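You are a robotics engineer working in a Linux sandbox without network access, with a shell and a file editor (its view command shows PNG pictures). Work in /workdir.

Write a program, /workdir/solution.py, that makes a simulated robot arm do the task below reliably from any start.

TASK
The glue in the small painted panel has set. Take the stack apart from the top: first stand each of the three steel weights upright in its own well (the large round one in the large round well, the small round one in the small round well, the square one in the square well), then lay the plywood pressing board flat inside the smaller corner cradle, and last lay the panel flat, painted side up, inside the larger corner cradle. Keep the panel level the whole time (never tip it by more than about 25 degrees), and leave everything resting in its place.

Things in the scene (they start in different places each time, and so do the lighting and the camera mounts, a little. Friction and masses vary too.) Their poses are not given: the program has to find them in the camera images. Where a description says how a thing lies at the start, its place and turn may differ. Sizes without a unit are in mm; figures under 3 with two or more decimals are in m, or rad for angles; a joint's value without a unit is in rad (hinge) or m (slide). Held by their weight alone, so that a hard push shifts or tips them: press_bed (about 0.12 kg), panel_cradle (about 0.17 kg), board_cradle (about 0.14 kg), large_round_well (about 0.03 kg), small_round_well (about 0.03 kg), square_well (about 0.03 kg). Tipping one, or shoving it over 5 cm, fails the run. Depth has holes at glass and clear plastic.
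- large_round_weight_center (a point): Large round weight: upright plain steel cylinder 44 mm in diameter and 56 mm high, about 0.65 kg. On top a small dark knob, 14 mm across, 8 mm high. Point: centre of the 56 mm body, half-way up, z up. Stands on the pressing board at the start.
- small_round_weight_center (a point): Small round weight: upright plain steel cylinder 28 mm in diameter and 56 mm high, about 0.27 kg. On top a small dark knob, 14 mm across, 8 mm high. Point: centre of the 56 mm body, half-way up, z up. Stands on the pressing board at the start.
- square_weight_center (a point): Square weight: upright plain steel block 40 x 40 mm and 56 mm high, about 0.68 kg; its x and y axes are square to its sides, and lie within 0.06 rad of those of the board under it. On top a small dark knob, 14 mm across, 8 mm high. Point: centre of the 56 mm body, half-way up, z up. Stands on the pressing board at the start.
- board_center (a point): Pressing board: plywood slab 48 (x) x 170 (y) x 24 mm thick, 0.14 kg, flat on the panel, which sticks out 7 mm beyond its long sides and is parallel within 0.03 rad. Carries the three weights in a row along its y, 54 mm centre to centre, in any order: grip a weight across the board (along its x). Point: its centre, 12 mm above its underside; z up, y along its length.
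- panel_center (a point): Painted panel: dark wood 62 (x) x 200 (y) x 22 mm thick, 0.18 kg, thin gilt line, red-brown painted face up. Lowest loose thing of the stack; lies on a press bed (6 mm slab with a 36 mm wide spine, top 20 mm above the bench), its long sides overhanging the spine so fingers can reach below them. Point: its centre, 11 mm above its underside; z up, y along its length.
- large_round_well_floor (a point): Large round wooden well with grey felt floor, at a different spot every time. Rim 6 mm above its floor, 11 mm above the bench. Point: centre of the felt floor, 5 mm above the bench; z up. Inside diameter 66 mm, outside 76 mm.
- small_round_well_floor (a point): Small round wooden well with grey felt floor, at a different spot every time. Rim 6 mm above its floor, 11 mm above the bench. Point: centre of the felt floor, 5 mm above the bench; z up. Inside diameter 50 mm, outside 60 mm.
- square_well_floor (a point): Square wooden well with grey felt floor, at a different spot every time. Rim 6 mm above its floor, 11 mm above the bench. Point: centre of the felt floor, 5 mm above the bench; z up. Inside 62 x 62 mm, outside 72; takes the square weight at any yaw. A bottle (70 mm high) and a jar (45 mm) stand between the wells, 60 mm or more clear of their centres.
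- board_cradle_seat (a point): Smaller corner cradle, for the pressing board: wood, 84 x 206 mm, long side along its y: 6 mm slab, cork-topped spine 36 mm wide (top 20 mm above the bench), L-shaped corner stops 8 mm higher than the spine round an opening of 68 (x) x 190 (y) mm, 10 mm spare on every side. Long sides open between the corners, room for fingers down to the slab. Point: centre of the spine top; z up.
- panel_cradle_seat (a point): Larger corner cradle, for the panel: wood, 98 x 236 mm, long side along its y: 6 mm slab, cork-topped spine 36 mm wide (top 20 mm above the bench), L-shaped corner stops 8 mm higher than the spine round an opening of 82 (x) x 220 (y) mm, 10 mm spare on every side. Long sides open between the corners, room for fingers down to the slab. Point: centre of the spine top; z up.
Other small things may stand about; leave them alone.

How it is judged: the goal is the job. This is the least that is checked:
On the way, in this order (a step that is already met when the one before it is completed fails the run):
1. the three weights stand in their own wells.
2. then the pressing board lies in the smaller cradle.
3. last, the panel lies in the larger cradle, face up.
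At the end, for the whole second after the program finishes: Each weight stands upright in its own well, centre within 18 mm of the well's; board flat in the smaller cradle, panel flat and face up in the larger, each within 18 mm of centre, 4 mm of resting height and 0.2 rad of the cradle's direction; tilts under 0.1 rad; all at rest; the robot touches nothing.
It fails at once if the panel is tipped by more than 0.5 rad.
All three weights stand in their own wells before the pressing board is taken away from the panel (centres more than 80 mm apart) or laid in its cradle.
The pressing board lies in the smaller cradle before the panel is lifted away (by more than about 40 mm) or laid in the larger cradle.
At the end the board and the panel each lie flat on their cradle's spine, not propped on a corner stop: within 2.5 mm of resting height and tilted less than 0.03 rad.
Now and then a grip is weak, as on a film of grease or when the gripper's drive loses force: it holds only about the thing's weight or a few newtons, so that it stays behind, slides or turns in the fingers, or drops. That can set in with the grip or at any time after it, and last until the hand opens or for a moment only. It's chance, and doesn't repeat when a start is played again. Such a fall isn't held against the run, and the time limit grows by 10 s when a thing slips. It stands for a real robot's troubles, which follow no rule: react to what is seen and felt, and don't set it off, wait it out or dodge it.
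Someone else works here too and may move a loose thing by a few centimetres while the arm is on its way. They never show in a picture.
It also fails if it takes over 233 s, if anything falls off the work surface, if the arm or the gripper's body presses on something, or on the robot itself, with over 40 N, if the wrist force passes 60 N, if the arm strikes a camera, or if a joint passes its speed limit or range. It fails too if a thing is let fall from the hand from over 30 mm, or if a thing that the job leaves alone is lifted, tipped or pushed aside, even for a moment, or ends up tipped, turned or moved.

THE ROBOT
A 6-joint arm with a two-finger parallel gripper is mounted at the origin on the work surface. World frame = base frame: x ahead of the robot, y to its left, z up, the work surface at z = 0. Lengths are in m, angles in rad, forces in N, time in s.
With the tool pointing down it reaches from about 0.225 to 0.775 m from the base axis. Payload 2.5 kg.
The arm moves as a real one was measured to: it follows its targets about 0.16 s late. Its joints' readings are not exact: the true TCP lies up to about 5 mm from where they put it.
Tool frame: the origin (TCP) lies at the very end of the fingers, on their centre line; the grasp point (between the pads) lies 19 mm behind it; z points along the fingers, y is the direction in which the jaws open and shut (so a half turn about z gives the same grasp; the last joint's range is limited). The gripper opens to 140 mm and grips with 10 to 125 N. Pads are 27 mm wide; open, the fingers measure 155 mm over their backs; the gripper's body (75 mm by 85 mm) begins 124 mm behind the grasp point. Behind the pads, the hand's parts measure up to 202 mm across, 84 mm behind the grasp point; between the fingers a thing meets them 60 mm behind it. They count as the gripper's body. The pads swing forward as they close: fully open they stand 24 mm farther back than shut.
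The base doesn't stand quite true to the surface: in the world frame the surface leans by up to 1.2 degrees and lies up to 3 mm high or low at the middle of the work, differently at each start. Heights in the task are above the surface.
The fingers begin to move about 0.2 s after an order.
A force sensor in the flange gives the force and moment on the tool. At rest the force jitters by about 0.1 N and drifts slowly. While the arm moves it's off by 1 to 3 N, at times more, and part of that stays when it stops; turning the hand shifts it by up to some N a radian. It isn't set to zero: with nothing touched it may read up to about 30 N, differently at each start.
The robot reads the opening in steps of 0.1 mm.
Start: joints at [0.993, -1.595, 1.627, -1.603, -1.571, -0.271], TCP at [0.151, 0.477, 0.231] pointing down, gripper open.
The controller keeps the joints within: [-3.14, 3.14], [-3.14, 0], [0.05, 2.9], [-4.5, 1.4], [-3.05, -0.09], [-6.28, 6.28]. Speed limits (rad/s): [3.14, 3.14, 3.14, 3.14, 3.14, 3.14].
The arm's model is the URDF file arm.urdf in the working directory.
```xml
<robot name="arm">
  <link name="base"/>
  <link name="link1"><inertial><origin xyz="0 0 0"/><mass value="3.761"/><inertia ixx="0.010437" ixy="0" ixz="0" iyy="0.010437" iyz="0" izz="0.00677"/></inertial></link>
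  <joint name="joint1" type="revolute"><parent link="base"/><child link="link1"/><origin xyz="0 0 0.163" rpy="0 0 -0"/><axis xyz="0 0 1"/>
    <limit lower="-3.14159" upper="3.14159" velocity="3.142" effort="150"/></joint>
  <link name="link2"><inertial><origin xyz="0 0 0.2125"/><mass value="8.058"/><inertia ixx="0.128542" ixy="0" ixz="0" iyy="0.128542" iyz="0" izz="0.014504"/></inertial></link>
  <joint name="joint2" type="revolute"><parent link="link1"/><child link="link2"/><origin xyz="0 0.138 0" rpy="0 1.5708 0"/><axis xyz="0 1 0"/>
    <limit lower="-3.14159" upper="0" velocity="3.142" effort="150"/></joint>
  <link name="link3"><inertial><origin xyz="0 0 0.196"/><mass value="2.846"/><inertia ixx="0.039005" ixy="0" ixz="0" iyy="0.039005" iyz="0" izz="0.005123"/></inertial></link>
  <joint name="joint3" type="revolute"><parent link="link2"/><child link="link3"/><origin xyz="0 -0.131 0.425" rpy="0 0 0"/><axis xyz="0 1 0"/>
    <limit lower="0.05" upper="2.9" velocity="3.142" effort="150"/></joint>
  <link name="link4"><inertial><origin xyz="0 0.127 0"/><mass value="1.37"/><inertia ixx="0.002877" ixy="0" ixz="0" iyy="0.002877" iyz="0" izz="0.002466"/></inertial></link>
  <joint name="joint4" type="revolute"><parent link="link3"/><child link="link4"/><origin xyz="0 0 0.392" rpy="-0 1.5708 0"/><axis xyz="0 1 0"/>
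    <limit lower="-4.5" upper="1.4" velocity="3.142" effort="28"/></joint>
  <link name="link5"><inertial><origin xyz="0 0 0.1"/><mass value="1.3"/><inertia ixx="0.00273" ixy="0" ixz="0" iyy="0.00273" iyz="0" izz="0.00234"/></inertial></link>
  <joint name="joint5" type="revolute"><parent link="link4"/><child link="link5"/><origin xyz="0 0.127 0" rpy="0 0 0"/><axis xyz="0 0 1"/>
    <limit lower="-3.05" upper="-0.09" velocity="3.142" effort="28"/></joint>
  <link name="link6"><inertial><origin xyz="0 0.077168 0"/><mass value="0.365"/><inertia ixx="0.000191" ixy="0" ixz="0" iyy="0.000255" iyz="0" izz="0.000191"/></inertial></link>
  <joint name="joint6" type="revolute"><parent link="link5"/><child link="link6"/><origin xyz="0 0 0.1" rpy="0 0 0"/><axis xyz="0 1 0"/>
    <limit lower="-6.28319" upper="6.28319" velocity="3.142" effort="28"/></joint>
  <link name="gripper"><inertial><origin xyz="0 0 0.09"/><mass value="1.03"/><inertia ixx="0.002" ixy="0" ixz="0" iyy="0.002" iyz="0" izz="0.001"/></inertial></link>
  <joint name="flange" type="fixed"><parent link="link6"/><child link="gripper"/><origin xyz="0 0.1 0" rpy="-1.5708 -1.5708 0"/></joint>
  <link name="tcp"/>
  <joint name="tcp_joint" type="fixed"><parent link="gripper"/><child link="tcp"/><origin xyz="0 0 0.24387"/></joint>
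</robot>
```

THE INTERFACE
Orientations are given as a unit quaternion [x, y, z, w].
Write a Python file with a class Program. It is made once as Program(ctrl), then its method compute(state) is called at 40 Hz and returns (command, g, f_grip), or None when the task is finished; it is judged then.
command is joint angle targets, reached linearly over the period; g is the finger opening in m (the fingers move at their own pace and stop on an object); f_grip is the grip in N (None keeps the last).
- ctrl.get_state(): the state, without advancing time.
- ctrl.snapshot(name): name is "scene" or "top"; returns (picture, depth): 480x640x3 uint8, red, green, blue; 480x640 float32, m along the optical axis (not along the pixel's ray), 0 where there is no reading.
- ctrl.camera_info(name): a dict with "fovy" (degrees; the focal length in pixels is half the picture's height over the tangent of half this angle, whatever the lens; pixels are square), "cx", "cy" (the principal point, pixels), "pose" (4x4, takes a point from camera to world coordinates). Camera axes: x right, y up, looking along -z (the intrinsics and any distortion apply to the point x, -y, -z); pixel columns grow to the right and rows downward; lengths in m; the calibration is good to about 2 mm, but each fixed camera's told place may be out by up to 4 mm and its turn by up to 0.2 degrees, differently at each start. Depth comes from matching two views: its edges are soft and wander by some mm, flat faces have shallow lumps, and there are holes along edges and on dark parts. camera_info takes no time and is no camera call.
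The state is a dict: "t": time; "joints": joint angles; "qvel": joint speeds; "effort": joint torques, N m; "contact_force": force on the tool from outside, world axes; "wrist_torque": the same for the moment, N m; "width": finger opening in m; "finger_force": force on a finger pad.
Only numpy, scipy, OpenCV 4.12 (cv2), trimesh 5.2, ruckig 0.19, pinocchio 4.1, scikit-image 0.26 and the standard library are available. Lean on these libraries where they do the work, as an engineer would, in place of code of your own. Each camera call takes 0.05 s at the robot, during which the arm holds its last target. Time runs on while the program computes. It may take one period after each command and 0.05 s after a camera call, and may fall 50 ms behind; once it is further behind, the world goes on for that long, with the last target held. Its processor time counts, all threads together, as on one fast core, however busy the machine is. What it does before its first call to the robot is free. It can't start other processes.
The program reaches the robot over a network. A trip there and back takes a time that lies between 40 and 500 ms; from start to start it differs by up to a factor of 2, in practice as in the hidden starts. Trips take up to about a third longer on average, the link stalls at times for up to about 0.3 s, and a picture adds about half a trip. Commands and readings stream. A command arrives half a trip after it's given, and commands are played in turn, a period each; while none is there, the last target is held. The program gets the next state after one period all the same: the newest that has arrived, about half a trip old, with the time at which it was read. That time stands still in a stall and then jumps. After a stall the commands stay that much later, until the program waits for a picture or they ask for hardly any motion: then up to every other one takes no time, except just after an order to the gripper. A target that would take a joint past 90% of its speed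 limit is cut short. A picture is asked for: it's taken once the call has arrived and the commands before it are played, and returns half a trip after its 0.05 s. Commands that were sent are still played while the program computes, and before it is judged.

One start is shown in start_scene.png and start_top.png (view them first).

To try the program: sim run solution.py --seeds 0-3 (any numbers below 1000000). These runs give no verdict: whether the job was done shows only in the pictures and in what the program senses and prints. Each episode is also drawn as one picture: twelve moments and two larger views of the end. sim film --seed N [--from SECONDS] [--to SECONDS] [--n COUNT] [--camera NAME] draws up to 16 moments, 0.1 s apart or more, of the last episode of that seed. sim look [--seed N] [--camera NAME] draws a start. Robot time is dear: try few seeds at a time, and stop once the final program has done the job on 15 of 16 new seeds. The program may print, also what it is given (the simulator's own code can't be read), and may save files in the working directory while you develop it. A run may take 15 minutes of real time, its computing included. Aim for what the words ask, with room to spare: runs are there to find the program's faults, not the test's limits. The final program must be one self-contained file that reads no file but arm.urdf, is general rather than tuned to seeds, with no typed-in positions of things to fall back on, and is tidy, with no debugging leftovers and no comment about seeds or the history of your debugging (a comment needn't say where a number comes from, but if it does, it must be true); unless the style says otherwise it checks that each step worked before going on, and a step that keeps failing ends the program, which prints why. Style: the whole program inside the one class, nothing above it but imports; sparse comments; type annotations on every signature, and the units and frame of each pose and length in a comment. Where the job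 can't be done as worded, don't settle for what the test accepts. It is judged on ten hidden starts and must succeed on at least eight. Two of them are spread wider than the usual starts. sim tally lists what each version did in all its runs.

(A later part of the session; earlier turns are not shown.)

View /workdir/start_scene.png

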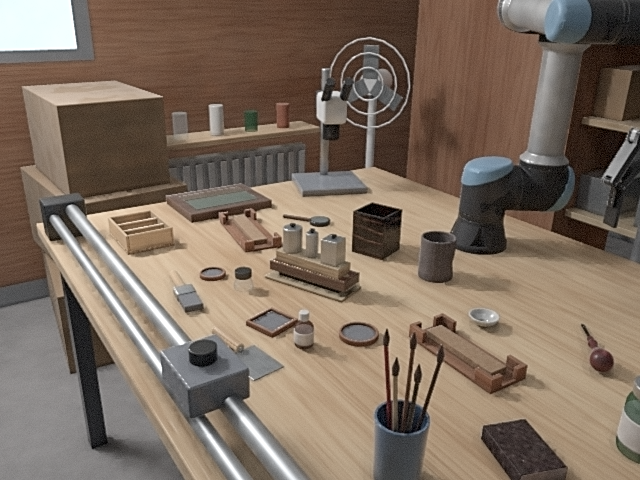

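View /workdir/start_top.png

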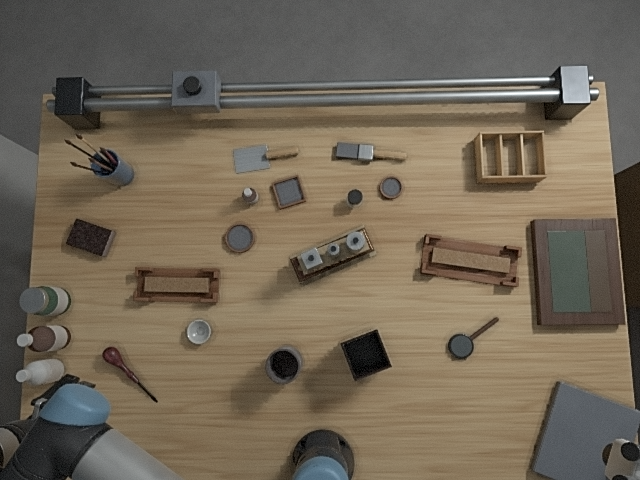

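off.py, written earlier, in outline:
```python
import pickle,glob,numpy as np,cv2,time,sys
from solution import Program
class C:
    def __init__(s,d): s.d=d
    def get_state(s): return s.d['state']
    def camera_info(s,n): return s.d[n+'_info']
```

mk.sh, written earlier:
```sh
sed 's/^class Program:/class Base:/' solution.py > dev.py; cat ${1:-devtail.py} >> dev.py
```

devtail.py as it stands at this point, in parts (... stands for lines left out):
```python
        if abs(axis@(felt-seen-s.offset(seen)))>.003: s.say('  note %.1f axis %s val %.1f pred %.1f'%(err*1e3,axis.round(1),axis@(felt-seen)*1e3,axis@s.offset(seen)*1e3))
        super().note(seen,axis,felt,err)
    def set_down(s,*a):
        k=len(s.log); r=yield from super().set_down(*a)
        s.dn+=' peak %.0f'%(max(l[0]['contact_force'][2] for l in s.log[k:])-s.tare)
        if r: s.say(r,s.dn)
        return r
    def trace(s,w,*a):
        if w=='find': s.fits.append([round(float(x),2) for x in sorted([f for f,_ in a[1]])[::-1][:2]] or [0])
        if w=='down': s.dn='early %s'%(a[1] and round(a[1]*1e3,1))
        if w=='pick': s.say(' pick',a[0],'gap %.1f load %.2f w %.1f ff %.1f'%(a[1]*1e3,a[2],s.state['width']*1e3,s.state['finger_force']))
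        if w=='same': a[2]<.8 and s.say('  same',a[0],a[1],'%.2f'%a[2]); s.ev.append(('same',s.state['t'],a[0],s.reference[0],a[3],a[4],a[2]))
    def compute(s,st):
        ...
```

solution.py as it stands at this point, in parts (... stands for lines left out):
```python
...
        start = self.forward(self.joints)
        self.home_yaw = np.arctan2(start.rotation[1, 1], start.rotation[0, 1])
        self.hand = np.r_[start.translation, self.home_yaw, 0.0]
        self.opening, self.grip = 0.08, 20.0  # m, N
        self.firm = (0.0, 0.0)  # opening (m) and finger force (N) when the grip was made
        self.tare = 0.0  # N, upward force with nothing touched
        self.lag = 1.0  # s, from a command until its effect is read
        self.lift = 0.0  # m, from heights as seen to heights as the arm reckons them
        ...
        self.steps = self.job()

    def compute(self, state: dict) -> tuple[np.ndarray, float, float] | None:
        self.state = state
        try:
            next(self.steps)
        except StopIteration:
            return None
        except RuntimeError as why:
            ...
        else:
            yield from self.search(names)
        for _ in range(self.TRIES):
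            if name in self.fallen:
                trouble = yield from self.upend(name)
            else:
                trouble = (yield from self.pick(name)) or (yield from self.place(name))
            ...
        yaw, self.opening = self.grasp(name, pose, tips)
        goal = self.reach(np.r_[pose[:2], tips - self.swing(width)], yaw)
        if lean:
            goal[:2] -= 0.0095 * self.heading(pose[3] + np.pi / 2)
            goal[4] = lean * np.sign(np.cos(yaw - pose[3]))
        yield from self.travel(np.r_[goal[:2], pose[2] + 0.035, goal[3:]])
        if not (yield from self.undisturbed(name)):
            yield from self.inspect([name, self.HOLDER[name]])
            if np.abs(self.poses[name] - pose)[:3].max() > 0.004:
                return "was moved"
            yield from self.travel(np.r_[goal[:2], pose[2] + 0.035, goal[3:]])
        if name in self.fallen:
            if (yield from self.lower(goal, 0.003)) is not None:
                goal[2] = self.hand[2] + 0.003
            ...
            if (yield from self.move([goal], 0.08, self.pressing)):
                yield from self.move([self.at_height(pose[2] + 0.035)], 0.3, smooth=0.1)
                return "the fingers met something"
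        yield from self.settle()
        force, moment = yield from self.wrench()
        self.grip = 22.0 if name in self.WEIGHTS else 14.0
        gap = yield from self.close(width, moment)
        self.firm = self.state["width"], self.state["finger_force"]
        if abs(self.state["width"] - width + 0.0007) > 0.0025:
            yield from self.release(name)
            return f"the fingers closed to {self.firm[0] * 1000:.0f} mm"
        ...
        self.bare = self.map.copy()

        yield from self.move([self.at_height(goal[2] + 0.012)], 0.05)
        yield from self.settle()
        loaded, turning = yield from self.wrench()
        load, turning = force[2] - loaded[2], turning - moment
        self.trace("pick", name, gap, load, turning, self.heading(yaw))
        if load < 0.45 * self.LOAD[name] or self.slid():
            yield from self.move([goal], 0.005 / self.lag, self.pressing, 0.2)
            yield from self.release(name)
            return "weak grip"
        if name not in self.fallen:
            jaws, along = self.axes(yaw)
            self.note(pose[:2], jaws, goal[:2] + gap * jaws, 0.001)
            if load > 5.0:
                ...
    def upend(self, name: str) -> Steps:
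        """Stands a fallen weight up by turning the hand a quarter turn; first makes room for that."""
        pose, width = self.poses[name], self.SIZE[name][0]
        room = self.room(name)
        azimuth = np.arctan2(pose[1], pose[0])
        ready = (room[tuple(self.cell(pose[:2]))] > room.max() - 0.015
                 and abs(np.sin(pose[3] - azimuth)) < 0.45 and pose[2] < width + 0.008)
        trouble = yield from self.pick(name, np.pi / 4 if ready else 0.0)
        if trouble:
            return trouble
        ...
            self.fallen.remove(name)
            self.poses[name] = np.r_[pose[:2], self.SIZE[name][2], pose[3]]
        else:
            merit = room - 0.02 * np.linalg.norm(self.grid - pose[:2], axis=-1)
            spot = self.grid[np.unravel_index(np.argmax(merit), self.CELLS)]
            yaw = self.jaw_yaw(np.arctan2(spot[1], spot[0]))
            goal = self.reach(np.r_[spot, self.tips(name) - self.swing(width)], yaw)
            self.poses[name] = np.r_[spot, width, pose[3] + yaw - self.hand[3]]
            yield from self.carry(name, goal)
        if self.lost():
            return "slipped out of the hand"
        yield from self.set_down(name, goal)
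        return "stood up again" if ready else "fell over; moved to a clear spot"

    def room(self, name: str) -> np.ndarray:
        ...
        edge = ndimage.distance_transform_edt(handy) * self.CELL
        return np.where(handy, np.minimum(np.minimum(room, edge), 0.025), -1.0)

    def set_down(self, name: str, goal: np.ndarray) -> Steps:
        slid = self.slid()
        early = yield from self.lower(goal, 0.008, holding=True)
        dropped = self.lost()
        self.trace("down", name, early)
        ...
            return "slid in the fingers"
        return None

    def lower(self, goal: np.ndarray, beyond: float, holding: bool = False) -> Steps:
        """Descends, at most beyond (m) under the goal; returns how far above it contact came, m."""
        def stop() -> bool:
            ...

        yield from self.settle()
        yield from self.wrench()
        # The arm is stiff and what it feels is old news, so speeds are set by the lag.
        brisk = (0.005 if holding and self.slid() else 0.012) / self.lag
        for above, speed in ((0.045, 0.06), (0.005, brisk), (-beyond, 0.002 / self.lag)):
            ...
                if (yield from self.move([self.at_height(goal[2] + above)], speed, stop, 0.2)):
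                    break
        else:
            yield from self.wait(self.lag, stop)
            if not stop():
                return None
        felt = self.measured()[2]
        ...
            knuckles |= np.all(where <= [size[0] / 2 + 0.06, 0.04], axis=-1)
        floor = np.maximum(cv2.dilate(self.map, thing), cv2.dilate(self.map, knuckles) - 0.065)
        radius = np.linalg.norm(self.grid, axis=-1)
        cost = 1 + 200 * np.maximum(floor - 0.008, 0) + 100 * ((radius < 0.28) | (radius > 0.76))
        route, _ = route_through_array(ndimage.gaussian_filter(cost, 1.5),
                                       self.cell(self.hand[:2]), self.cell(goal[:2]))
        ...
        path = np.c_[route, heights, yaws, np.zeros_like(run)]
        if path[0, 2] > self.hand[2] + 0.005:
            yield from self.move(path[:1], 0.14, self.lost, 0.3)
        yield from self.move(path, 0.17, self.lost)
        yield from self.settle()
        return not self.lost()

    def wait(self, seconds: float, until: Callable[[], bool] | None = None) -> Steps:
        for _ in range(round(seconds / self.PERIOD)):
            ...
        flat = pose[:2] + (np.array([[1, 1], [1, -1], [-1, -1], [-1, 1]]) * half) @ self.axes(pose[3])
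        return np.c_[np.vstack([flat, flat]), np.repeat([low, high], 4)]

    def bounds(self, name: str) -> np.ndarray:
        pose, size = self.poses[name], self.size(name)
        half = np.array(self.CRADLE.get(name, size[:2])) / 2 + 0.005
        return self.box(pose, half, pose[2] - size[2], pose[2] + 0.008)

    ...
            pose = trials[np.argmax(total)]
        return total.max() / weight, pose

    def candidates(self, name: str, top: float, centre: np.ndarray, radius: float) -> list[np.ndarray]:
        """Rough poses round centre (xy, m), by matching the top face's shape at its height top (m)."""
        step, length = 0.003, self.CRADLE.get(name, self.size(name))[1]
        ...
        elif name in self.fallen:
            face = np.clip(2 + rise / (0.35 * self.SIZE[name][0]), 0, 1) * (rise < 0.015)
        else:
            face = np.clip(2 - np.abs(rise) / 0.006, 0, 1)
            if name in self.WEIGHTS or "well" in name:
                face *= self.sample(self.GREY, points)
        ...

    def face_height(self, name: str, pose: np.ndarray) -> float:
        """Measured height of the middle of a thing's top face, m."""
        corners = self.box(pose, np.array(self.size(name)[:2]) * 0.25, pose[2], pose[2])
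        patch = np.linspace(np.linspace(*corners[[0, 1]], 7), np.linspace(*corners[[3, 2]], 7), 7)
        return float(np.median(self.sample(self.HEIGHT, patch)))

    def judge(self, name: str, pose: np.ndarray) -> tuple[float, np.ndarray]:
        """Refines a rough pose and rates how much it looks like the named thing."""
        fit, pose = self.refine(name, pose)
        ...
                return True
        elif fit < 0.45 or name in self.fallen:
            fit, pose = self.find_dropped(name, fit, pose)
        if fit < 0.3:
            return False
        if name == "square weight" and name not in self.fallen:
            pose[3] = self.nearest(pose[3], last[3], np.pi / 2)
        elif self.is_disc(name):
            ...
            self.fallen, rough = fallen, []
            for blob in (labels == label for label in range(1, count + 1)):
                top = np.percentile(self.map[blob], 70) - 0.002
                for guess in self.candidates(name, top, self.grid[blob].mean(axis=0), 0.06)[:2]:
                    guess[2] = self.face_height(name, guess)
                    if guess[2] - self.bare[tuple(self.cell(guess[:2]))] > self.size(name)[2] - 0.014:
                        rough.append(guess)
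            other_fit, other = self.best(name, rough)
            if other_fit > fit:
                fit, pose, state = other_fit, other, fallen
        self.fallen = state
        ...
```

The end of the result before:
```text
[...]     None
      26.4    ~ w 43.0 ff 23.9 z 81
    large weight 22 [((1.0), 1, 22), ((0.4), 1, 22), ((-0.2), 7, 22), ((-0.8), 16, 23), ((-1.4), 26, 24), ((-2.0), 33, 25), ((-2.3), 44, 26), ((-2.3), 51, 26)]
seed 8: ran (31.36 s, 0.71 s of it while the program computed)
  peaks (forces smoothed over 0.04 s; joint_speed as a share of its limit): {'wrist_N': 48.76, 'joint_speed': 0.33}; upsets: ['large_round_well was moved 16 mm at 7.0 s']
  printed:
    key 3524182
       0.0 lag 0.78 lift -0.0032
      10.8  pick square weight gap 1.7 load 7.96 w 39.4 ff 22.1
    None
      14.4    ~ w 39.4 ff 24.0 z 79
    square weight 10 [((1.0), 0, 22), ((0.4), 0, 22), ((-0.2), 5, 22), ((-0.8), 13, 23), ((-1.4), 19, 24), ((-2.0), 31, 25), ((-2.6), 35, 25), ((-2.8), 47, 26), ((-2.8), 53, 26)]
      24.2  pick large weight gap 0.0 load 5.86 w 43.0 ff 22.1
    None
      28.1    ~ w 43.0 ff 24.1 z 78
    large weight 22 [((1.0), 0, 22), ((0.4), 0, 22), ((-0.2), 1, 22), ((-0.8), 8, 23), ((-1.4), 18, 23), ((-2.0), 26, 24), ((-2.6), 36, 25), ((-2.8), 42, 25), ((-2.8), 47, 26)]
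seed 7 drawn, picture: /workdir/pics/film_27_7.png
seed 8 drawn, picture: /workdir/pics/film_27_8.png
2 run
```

```bash
cd /workdir; sed -i 's/self.grip = 22.0 if name in self.WEIGHTS else 14.0/self.grip = 10.0/' solution.py; sed -i "s/for name,F in .*/for name,F in (('square weight',10),('large weight',10),('small weight',10)):/" push.py; sh mk.sh push.py; sim run dev.py --seeds 9-10
```

```text
seed 9: ran (49.21 s, 0.69 s of it while the program computed)
  peaks (forces smoothed over 0.04 s; joint_speed as a share of its limit): {'wrist_N': 34.15, 'joint_speed': 0.3}
  printed:
    key 3391325
       0.1 lag 0.57 lift 0.0013
      10.5  pick square weight gap -7.7 load 6.03 w 39.7 ff 10.2
      10.5   note 1.0 axis [0.9 0.4] val -7.7 pred 0.0
    None
      14.7    ~ w 39.7 ff 12.5 z 83
    square weight 10 [((1.0), 1, 10), ((0.4), 1, 10), ((-0.2), 4, 10), ((-0.8), 11, 11), ((-1.4), 19, 12), ((-2.0), 27, 12), ((-2.6), 30, 12), ((-3.2), 31, 13), ((-3.8), 32, 13), ((-4.4), 32, 13), ((-5.0), 33, 13), ((-5.6), 33, 13), ((-6.2), 34, 14), ((-6.8), 34, 14), ((-7.0), 35, 14), ((-7.0), 35, 14)]
      25.3  pick large weight gap -0.2 load 5.84 w 43.5 ff 10.3
    None
      29.3    ~ w 43.5 ff 12.4 z 83
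    large weight 10 [((1.0), 1, 10), ((0.4), 1, 10), ((-0.2), 4, 11), ((-0.8), 10, 11), ((-1.4), 17, 12), ((-2.0), 23, 12), ((-2.6), 29, 13), ((-3.2), 34, 13), ((-3.8), 34, 13), ((-4.4), 34, 13), ((-5.0), 34, 13), ((-5.6), 37, 14), ((-6.2), 38, 14), ((-6.8), 39, 14), ((-7.0), 39, 14), ((-7.0), 40, 14)]
      34.6   same small weight 649 0.75
      40.1  pick small weight gap 0.2 load 3.38 w 27.4 ff 9.8
    None
      44.7    ~ w 27.4 ff 12.5 z 83
    small weight 10 [((1.0), 1, 10), ((0.4), 1, 10), ((-0.2), 1, 10), ((-0.8), 7, 10), ((-1.4), 15, 11), ((-2.0), 22, 12), ((-2.6), 27, 12), ((-3.2), 30, 12), ((-3.8), 31, 13), ((-4.4), 30, 13), ((-5.0), 31, 13), ((-5.6), 31, 13), ((-6.2), 32, 13), ((-6.8), 31, 13), ((-7.0), 33, 14), ((-7.0), 34, 14)]
seed 10: ran (51.13 s, 0.72 s of it while the program computed)
  peaks (forces smoothed over 0.04 s; joint_speed as a share of its limit): {'wrist_N': 32.75, 'joint_speed': 0.28}
  printed:
    key 3670296
       0.1 lag 0.59 lift -0.0034
      12.0  pick square weight gap -0.4 load 7.55 w 39.9 ff 10.3
      12.0   note 3.0 axis [0.2 1. ] val -5.9 pred -0.0
    None
      18.5    ~ w 39.7 ff 12.3 z 72
    square weight 10 [((1.0), 0, 10), ((0.4), 1, 10), ((-0.2), 3, 11), ((-0.8), 11, 11), ((-1.4), 17, 12), ((-2.0), 25, 12), ((-2.6), 23, 9), ((-3.2), 23, 9), ((-3.8), 24, 9), ((-4.4), 24, 9), ((-5.0), 24, 9), ((-5.6), 8, 12), ((-6.2), 8, 12), ((-6.8), 8, 12), ((-7.0), 8, 12), ((-7.0), 8, 13)]
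      26.9  pick large weight gap 0.0 load 8.03 w 43.5 ff 10.5
    None
      31.0    ~ w 43.5 ff 12.5 z 78
    large weight 10 [((1.0), 1, 11), ((0.4), 1, 11), ((-0.2), 5, 11), ((-0.8), 11, 11), ((-1.4), 18, 12), ((-2.0), 25, 12), ((-2.6), 30, 13), ((-3.2), 33, 13), ((-3.8), 37, 14), ((-4.4), 34, 13), ((-5.0), 35, 14), ((-5.6), 36, 14), ((-6.2), 39, 14), ((-6.8), 38, 14), ((-7.0), 38, 14), ((-7.0), 40, 15)]
      42.0  pick small weight gap -0.2 load 3.58 w 27.4 ff 9.9
    None
      46.6    ~ w 27.4 ff 12.4 z 78
    small weight 10 [((1.0), 1, 10), ((0.4), 1, 10), ((-0.2), 1, 10), ((-0.8), 6, 10), ((-1.4), 12, 11), ((-2.0), 21, 12), ((-2.6), 27, 12), ((-3.2), 28, 12), ((-3.8), 31, 13), ((-4.4), 31, 13), ((-5.0), 32, 13), ((-5.6), 31, 13), ((-6.2), 31, 13), ((-6.8), 33, 13), ((-7.0), 31, 13), ((-7.0), 32, 14)]
seed 9 drawn, picture: /workdir/pics/film_29_9.png
seed 10 drawn, picture: /workdir/pics/film_29_10.png
2 run
```

```bash
cd /workdir; python - <<'E'
s=open('solution.py').read()
def R(a,b):
    global s
    assert s.count(a)==1,(a,s.count(a)); s=s.replace(a,b)
def between(a,b,new):
    global s
    i=s.index(a); j=s.index(b,i); s=s[:i]+new+s[j:]
R("        self.grip = 10.0\n","")
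R("self.opening, self.grip = 0.08, 20.0  # m, N","self.opening = 0.08  # m")
R("    TRIES = 6\n","    TRIES = 7\n    GRIP = 10.0  # N; light, so that a thing set down too hard slides before the wrist is overloaded\n")
s=s.replace("self.grip","self.GRIP")
R('''        self.tare = 0.0''','''        self.jolted = False  # whether either has changed since
        self.tare = 0.0''')
R('''        self.state = state
''','''        self.state = state
        change = np.abs(np.subtract((state["width"], state["finger_force"]), self.firm))
        self.jolted |= bool(np.any(change > (0.0006, 1.5)))
''')
R('''        self.firm = self.state["width"], self.state["finger_force"]
''','''        self.firm, self.jolted = (self.state["width"], self.state["finger_force"]), False
''')
R('''        if lean:
            goal[:2] -= 0.0095 * self.heading(pose[3] + np.pi / 2)
            goal[4] = lean * np.sign(np.cos(yaw - pose[3]))
''','''        stacked = pose[2] == self.STACKED[name]
        if lean:
            goal[:2] -= 0.0095 * self.axes(pose[3])[1]
        elif name not in self.WEIGHTS and not stacked:
            lean = -self.slope(name)
        goal[4] = lean * np.sign(np.cos(yaw - pose[3]))
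''')
between('''        if name in self.fallen:
            if (yield from self.lower''','''        yield from self.settle()
        force, moment''','''        if stacked:
            yield from self.wrench()
            if (yield from self.move([goal], 0.08, self.pressing)):
                yield from self.move([self.at_height(pose[2] + 0.035)], 0.3, smooth=0.1)
                return "the fingers met something"
        else:
            if (yield from self.lower(goal, pose[2] + 0.01 - tips, 0.002)) is not None:
                goal[2] = self.hand[2] + 0.003
            yield from self.move([goal], 0.05)
''')
R("if name not in self.fallen:\n            jaws","if stacked:\n            jaws")
R("yield from self.move([goal], 0.005 / self.lag, self.pressing, 0.2)","yield from self.move([goal], 0.003 / self.lag, self.pressing, 0.2)")
R("early = yield from self.lower(goal, 0.008, holding=True)","early = yield from self.lower(goal, self.size(name)[2] - self.tips(name) + 0.005, 0.008, True)")
between("    def lower(","        yield from self.settle()",'''    def lower(self, goal: np.ndarray, above: float, below: float, holding: bool = False) -> Steps:
        """Feels down from above (m) to below (m) the goal; returns how far above it contact came, m."""
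        def stop() -> bool:
            return self.pressing(5.0) or holding and self.lost()

''')
between("        # The arm is stiff","        else:\n            yield from self.wait(self.lag",'''        # The arm is stiff and its readings late. Only a sound, light grip gives way, allowing speed.
        overrun = 0.01 if holding and not self.jolted else 0.003
        for height, speed in ((above, 0.06), (0.005, overrun / self.lag), (-below, 0.0022 / self.lag)):
            if goal[2] + height < self.hand[2]:
                if (yield from self.move([self.at_height(goal[2] + height)], speed, stop, 0.2)):
                    break
''')
between("        room = self.room(name)\n","        trouble = yield from self.pick(name, np.pi",'''        ready = self.crowding(name, pose) < 0.003 and pose[2] < width + 0.008
''')
between("            merit = room","            goal = self.reach(np.r_[spot",'''            spots = [np.r_[radius * self.heading(azimuth), width, azimuth]
                     for radius in np.linspace(0.38, 0.6, 12) for azimuth in np.linspace(-0.4, 0.7, 28)]
            costs = [self.crowding(name, spot, 0.012) + 0.003 * np.linalg.norm(spot[:2] - pose[:2])
                     for spot in spots]
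            *spot, _, azimuth = spots[np.argmin(costs)]
            yaw = self.jaw_yaw(azimuth)
''')
between("    def room(","    def set_down(",'''    def crowding(self, name: str, pose: np.ndarray, margin: float = 0.0) -> float:
        """By how much (m) things stand in the way of a hand leaning both ways over a fallen weight."""
        radius, azimuth = np.hypot(*pose[:2]), np.arctan2(pose[1], pose[0])
        if not (0.36 < radius < 0.62 and -0.45 < azimuth < 0.75 and abs(np.sin(pose[3] - azimuth)) < 0.5):
            return 1.0
        if any(np.linalg.norm(self.poses[self.HOLDER[other]][:2] - pose[:2]) < 0.08 + margin
               for other in self.WEIGHTS):
            return 1.0
        tall = self.map > 0.01
        cells, heights = self.grid[tall], self.map[tall]
        across, along = np.abs(self.local(cells, pose)).T - margin
        under = (across < 0.05 + 0.4 * np.minimum(along, 0.1)) & (along < 0.2)
        under &= ~self.inside(name, self.local(cells, self.poses[name]), 0.018)
        return np.max((heights - np.maximum(along - 0.035, 0.01))[under], initial=0.0)

''')
R("cost = 1 + 200 * np.maximum(floor - 0.008, 0) + 100 * ((radius < 0.28) | (radius > 0.76))",
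'''awkward = (radius < 0.28) | (radius > 0.76) | (np.abs(self.grid[..., 1]) > 0.52) | (self.grid[..., 0] < 0.2)
        cost = 1 + 200 * np.maximum(floor - 0.008, 0) + 100 * awkward''')
R('''        yield from self.move(path, 0.17, self.lost)
        yield from self.settle()
        return not self.lost()
''','''        if not (yield from self.move(path, 0.17, self.lost)):
            yield from self.settle()
        if self.lost():
            below = self.measured()[:2]
            self.poses[name] = np.r_[below, self.bare[tuple(self.cell(below))] + size[2], self.hand[3]]
        return not self.lost()
''')
R('''        if self.lost():
            below = self.measured()[:2]
            self.poses[name] = np.r_[below, self.bare[tuple(self.cell(below))] + size[2], self.hand[3]]
''','''        if self.lost() and np.linalg.norm(self.measured()[:2] - path[0, :2]) > 0.01:
            below = self.measured()[:2]
            self.poses[name] = np.r_[below, self.bare[tuple(self.cell(below))] + size[2], self.hand[3]]
''')
R('''        if fit < 0.3:
            return False
''','''        if fit < 0.3 or self.sample(self.HEIGHT, self.bounds(name, pose)).max() > 0.25:
            return False
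''')
R('''    def bounds(self, name: str) -> np.ndarray:
        pose, size = self.poses[name], self.size(name)
''','''    def bounds(self, name: str, pose: np.ndarray | None = None) -> np.ndarray:
        pose, size = self.poses[name] if pose is None else pose, self.size(name)
''')
R('''    def judge(''','''    def slope(self, name: str) -> float:
        """How much a slab rises along its own y, rad; 0 if that is within the noise."""
        pose = self.poses[name]
        ends = [pose + np.r_[side * 0.04 * self.axes(pose[3])[1], 0, 0] for side in (-1, 1)]
        slope = np.arctan((self.face_height(name, ends[1]) - self.face_height(name, ends[0])) / 0.08)
        return np.clip(slope, -0.4, 0.4) if abs(slope) > 0.07 else 0.0

    def judge(''')
R("np.array(self.size(name)[:2]) * 0.25, pose[2]","np.minimum(self.size(name)[:2], 0.1) * 0.25, pose[2]")
R("def candidates(self, name: str, top: float, centre: np.ndarray, radius: float) ->","def candidates(self, name: str, top: float, centre: np.ndarray, radius: float,\n                   slack: float = 0.006) ->")
R("np.clip(2 - np.abs(rise) / 0.006, 0, 1)","np.clip(2 - np.abs(rise) / slack, 0, 1)")
R("self.grid[blob].mean(axis=0), 0.06)","self.grid[blob].mean(axis=0), 0.06, 0.011)")
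R("            if other_fit > fit:","            if other_fit > fit + 0.02:")
open('solution.py','w').write(s)
s=open('devtail.py').read()
s=s.replace("s.grip","s.GRIP").replace("s.dn='early %s'%(a[1] and round(a[1]*1e3,1))","s.dn='early %s'%(a[1] and round(a[1]*1e3,1))").replace("k=len(s.log); r=yield from super().set_down(*a)","k=len(s.log); j=s.jolted; r=yield from super().set_down(*a); s.dn+=' JOLT'*j").replace("if w=='pick': s.say","if w=='pick' and (abs(a[1])>.004 or s.jolted or a[2]<.7*s.LOAD[a[0]]): s.say")
open('devtail.py','w').write(s)
E
sh mk.sh; time sim run dev.py --seeds 6-13
```

```text
seed 6: ran (103.89 s, 1.77 s of it while the program computed)
  peaks (forces smoothed over 0.04 s; joint_speed as a share of its limit): {'wrist_N': 22.36, 'joint_speed': 0.38}
  printed:
    key 3695197
       0.1 lag 0.59 lift -0.0013
      10.9   note 3.0 axis [-0.1  1. ] val -3.4 pred -0.0
      25.3 PLACED square weight [-0.6  3.5] turn -0.075 h 1.7 early 1.4 peak 21
      25.3   note 1.2 axis [ 0.9 -0.4] val 4.3 pred 0.7
      44.3 PLACED large weight [0.7 0.5] turn 0.000 h -0.5 early 0.9 peak 15
      64.8  find small well True [[0.44]] moved [0. 0. 0. 0.] 
      64.8 PLACED small weight [0.  0.9] turn 0.000 h -1.7 early 0.9 peak 14
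      83.3  find board cradle True [[0.37, -0.24]] moved [0. 0. 0. 0.] 
      83.3 PLACED board [-0.8 -1.6] turn 0.000 h -0.6 early 0.4 peak 24
     102.2 PLACED panel [-0.9 -0.9] turn -0.002 h 0.1 early 0.6 peak 24
    Done: the weights, the board and the panel are in their places.
seed 7: ran (111.6 s, 1.72 s of it while the program computed)
  peaks (forces smoothed over 0.04 s; joint_speed as a share of its limit): {'wrist_N': 28.3, 'joint_speed': 0.29}
  printed:
    key 3017582
       0.0 lag 0.64 lift -0.0009
      27.2 PLACED square weight [0.6 3.5] turn 0.040 h 2.4 early 0.8 peak 17
      27.2   note 1.2 axis [ 1.  -0.3] val 0.9 pred -2.6
      47.9  find large well True [[0.43]] moved [0. 0. 0. 0.] 
      47.9 PLACED large weight [-0.3  1.5] turn -0.000 h 0.7 early 0.6 peak 18
      68.7 PLACED small weight [-0.5  0.5] turn -0.000 h 0.4 early 0.3 peak 16
      88.3 PLACED board [-0.1  1.5] turn -0.008 h 0.7 early 0.3 peak 19
     109.9 PLACED panel [-0.1 -0.5] turn 0.000 h 0.7 early 0.4 peak 30
    Done: the weights, the board and the panel are in their places.
seed 8: ran (112.47 s, 1.72 s of it while the program computed)
  peaks (forces smoothed over 0.04 s; joint_speed as a share of its limit): {'wrist_N': 23.23, 'joint_speed': 0.34}; upsets: ['large_round_well was moved 16 mm at 7.0 s']
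  printed:
    key 3524182
       0.0 lag 0.78 lift -0.0032
      24.9 PLACED square weight [-0.6  0.6] turn -0.015 h 2.9 early 1.2 peak 23
      24.9  find large well True [[0.79, 0.69]] moved [ 9.3 12.3  0.   0. ] 
      45.9 PLACED large weight [-0.3 -0. ] turn 0.000 h 2.7 early 0.8 peak 24
      69.5 PLACED small weight [0.  1.2] turn 0.000 h 3.9 early 0.7 peak 16
      90.1 PLACED board [1.6 1.2] turn -0.000 h -1.0 early 1.5 peak 17
     102.4   same panel cradle 1446 0.78
     110.7 PLACED panel [-2.   0.2] turn 0.000 h -0.4 early -0.3 peak 26
    Done: the weights, the board and the panel are in their places.
seed 9: ran (131.82 s, 1.98 s of it while the program computed)
  peaks (forces smoothed over 0.04 s; joint_speed as a share of its limit): {'wrist_N': 23.29, 'joint_speed': 0.36}; upsets: ['large_round_well was moved 22 mm at 40.5 s']
  printed:
    key 3391325
       0.1 lag 0.57 lift 0.0013
      10.5  pick square weight gap -7.7 load 6.15 w 39.6 ff 12.1
      10.5   note 1.0 axis [0.9 0.4] val -7.7 pred 0.0
      27.1    ~ w 39.6 ff 12.5 z 26
      31.3  find square well True [[0.43]] moved [0. 0. 0. 0.] 
      31.3 PLACED square weight [-0.3  1.8] turn 0.013 h 0.4 early 4.0 JOLT peak 14
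      42.4   same large well 829 -0.19
      46.9  find large well True [[0.75, 0.19]] moved [-19.5 -10.5   0.    0. ] 
      58.9 PLACED large weight [-0.3  1.1] turn 0.000 h 0.3 early 1.0 peak 15
      65.7  pick small weight gap 0.5 load 1.54 w 27.3 ff 9.8
      66.4    ~ w 26.4 ff 9.8 z 118
      66.5    ~ w 24.4 ff 2.9 z 122
      66.5    ~ w 17.6 ff 0.0 z 124
      66.5    ~ w 16.2 ff 0.0 z 127
    small weight: slipped out of the hand
      87.0 PLACED small weight [-0.3  0.5] turn 0.000 h 0.3 early 0.6 peak 17
     105.2 PLACED board [ 0.9 -0.4] turn -0.004 h 0.6 early -0.1 peak 25
     106.7  find panel False [[0.62, 0.62]] moved [0. 0. 0. 0.] 
     130.1 PLACED panel [-1.3  1.5] turn -0.006 h -0.9 early 0.8 peak 20
    Done: the weights, the board and the panel are in their places.
seed 10: ran (126.22 s, 1.62 s of it while the program computed)
  peaks (forces smoothed over 0.04 s; joint_speed as a share of its limit): {'wrist_N': 23.17, 'joint_speed': 0.28}
  printed:
    key 3670296
       0.1 lag 0.59 lift -0.0034
      12.0   note 3.0 axis [0.2 1. ] val -5.9 pred -0.0
      25.6 PLACED square weight [0.2 1.9] turn -0.012 h 1.0 early 0.0 peak 16
      33.2  pick large weight gap 0.0 load 1.13 w 43.5 ff 10.0
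      35.5    ~ w 43.5 ff 12.4 z 81
    large weight: weak grip
      57.0 PLACED large weight [ 0.  -0.3] turn -0.000 h -1.4 early 0.7 peak 18
      80.2 PLACED small weight [-2.5 -1.3] turn -0.000 h 1.9 early -0.3 peak 15
     101.8 PLACED board [-0.2 -0.8] turn 0.006 h -1.0 early -1.2 peak 26
     124.5 PLACED panel [ 0. -2.] turn -0.003 h 0.4 early -1.3 peak 22
    Done: the weights, the board and the panel are in their places.
seed 11: ran (107.06 s, 1.61 s of it while the program computed)
  peaks (forces smoothed over 0.04 s; joint_speed as a share of its limit): {'wrist_N': 22.59, 'joint_speed': 0.3}
  printed:
    key 3118129
       0.0 lag 0.77 lift 0.0036
      10.6   note 1.0 axis [ 1.  -0.2] val 3.8 pred 0.0
      24.6 PLACED square weight [-0.1  2.3] turn 0.000 h -1.7 early 2.0 peak 18
      45.0 PLACED large weight [-0.7  1.3] turn -0.000 h 2.1 early 1.5 peak 15
      65.9 PLACED small weight [0.8 0.2] turn -0.000 h 1.9 early 1.5 peak 16
      85.6 PLACED board [-2.9 -1.7] turn 0.004 h -0.4 early 0.8 peak 24
     105.3 PLACED panel [-1.7  1. ] turn 0.000 h 0.9 early 0.5 peak 24
    Done: the weights, the board and the panel are in their places.
seed 12: ran (131.81 s, 1.64 s of it while the program computed)
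  peaks (forces smoothed over 0.04 s; joint_speed as a share of its limit): {'wrist_N': 22.82, 'joint_speed': 0.38}
  printed:
    key 3168420
       0.0 lag 0.66 lift -0.0005
      11.8  pick square weight gap 1.4 load 1.03 w 39.6 ff 9.9
      14.3    ~ w 39.7 ff 13.0 z 84
    square weight: weak grip
      40.2 PLACED square weight [ 1.6 -0.6] turn -0.004 h 0.8 early 0.1 peak 15
      66.8 PLACED large weight [-2.3 -1. ] turn -0.000 h 1.3 early -1.3 peak 18
      86.8 PLACED small weight [-0.2 -0.5] turn -0.000 h 1.1 early -0.5 peak 19
     107.7 PLACED board [-0.8 -1.5] turn -0.005 h -0.2 early -1.3 peak 25
     115.0    ~ w 61.2 ff 16.2 z 29
     115.5  pick panel gap 0.0 load 3.02 w 61.2 ff 16.2
     130.2 PLACED panel [0.7 0.4] turn -0.004 h -0.2 early 5.8 JOLT peak 18
    Done: the weights, the board and the panel are in their places.
seed 13: ran (138.74 s, 1.88 s of it while the program computed)
  peaks (forces smoothed over 0.04 s; joint_speed as a share of its limit): {'wrist_N': 24.67, 'joint_speed': 0.3}; upsets: ['large_round_well was moved 32 mm at 33.8 s']
  printed:
    key 3628770
       0.1 lag 0.66 lift -0.0042
      11.6  pick square weight gap -7.7 load 1.84 w 39.6 ff 9.9
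      14.3    ~ w 39.6 ff 12.7 z 81
      17.4  find square weight True [[0.85, 0.85]] moved [ 6.8 -2.   0.   0. ] 
    square weight: weak grip
      25.4  pick square weight gap -7.4 load 6.34 w 39.7 ff 10.3
      25.4   note 1.0 axis [ 1.  -0.1] val -7.4 pred 0.0
      25.4   note 3.0 axis [0.1 1. ] val -6.4 pred -0.0
      41.6 PLACED square weight [1.7 2.5] turn 0.000 h 1.1 early -1.0 peak 17
      41.6  find large well True [[0.77, -0.03]] moved [-16.5 -27.8   0.    0. ] 
      48.4   note 3.0 axis [0.1 1. ] val -8.1 pred -4.8
      63.2 PLACED large weight [-1.2 -1. ] turn -0.000 h 0.9 early -0.9 peak 15
      71.1    ~ w 26.2 ff 9.7 z 114
      71.1    ~ w 22.8 ff 0.0 z 117
      71.1    ~ w 18.1 ff 0.0 z 119
      71.1    ~ w 16.4 ff 0.0 z 122
    small weight: slipped out of the hand
      93.2 PLACED small weight [-0.5  1.3] turn -0.000 h 1.4 early -1.0 peak 15
     114.2 PLACED board [-0.2 -1.2] turn -0.004 h 1.6 early -1.2 peak 27
     137.1 PLACED panel [0.7 0.5] turn 0.000 h -0.7 early -1.1 peak 22
    Done: the weights, the board and the panel are in their places.
seed 6 drawn, picture: /workdir/pics/film_37_6.png
seed 7 drawn, picture: /workdir/pics/film_37_7.png
seed 8 drawn, picture: /workdir/pics/film_37_8.png
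seed 9 drawn, picture: /workdir/pics/film_37_9.png
seed 10 drawn, picture: /workdir/pics/film_37_10.png
seed 11 drawn, picture: /workdir/pics/film_37_11.png
seed 12 drawn, picture: /workdir/pics/film_37_12.png
seed 13 drawn, picture: /workdir/pics/film_37_13.png
8 run

real	4m53.691s
user	0m0.021s
sys	0m0.008s
```

View /workdir/pics/film_37_13.png

```bash
cd /workdir; cat > v10.py <<'E'
from off import *
ims=[]
for k in sys.argv[1:]:
    d=pickle.load(open(f'data/r_{k}.pkl','rb'));p=Program(C(d));L=[e for e in d['ev'] if e[0]=='look']
    m=L[2][7];im=cv2.resize(cv2.applyColorMap(np.uint8(np.clip(m/.2,0,1)**.6*255),cv2.COLORMAP_TURBO),None,fx=3,fy=3,interpolation=cv2.INTER_NEAREST)
    for s,h,g,F in d['log']:
        if s['finger_force']>3: cv2.circle(im,np.int32((h[1::-1]-p.CORNER[::-1])/.005*3+1).tolist(),1,(255,255,255),-1)
    ims.append(im[::-1,::-1]);print(k,'max z',max(l[1][2] for l in d['log']),'openings',[round(a[2]*1e3) for a,b,c in zip(d['log'],d['log'][1:],d['log'][:-1][-1:]+d['log']) if b[2]<a[2] and c[2]==a[2]])
cv2.imwrite('m.png',np.vstack([np.hstack(ims[i:i+2]) for i in range(0,len(ims),2)]))
E
python v10.py 3695197 3017582 3391325 3168420 3628770 3670296
```

View /workdir/m.png

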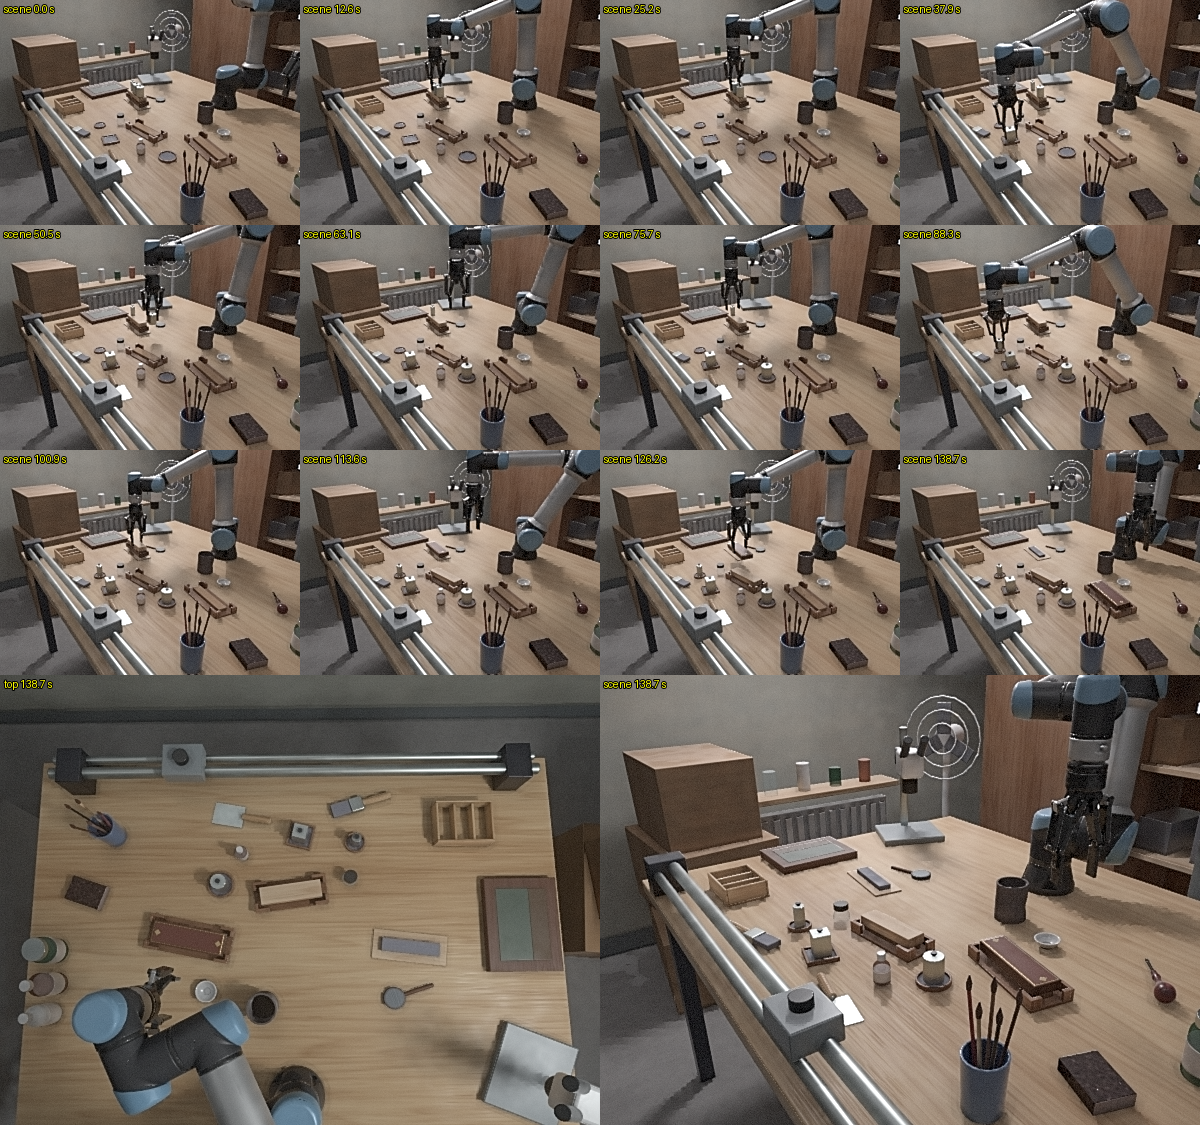

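```text
3695197 max z 0.3224635720252991 openings [80, 84, 68, 88, 102]
3017582 max z 0.23119392434481606 openings [80, 84, 68, 88, 102]
3391325 max z 0.23201995385684976 openings [80, 84, 68, 68, 88, 102]
3168420 max z 0.33533528447151184 openings [80, 80, 84, 68, 88, 102]
3628770 max z 0.3392469584941864 openings [80, 80, 84, 68, 68, 88, 102]
3670296 max z 0.3277952373027802 openings [80, 84, 84, 68, 88, 102]
```

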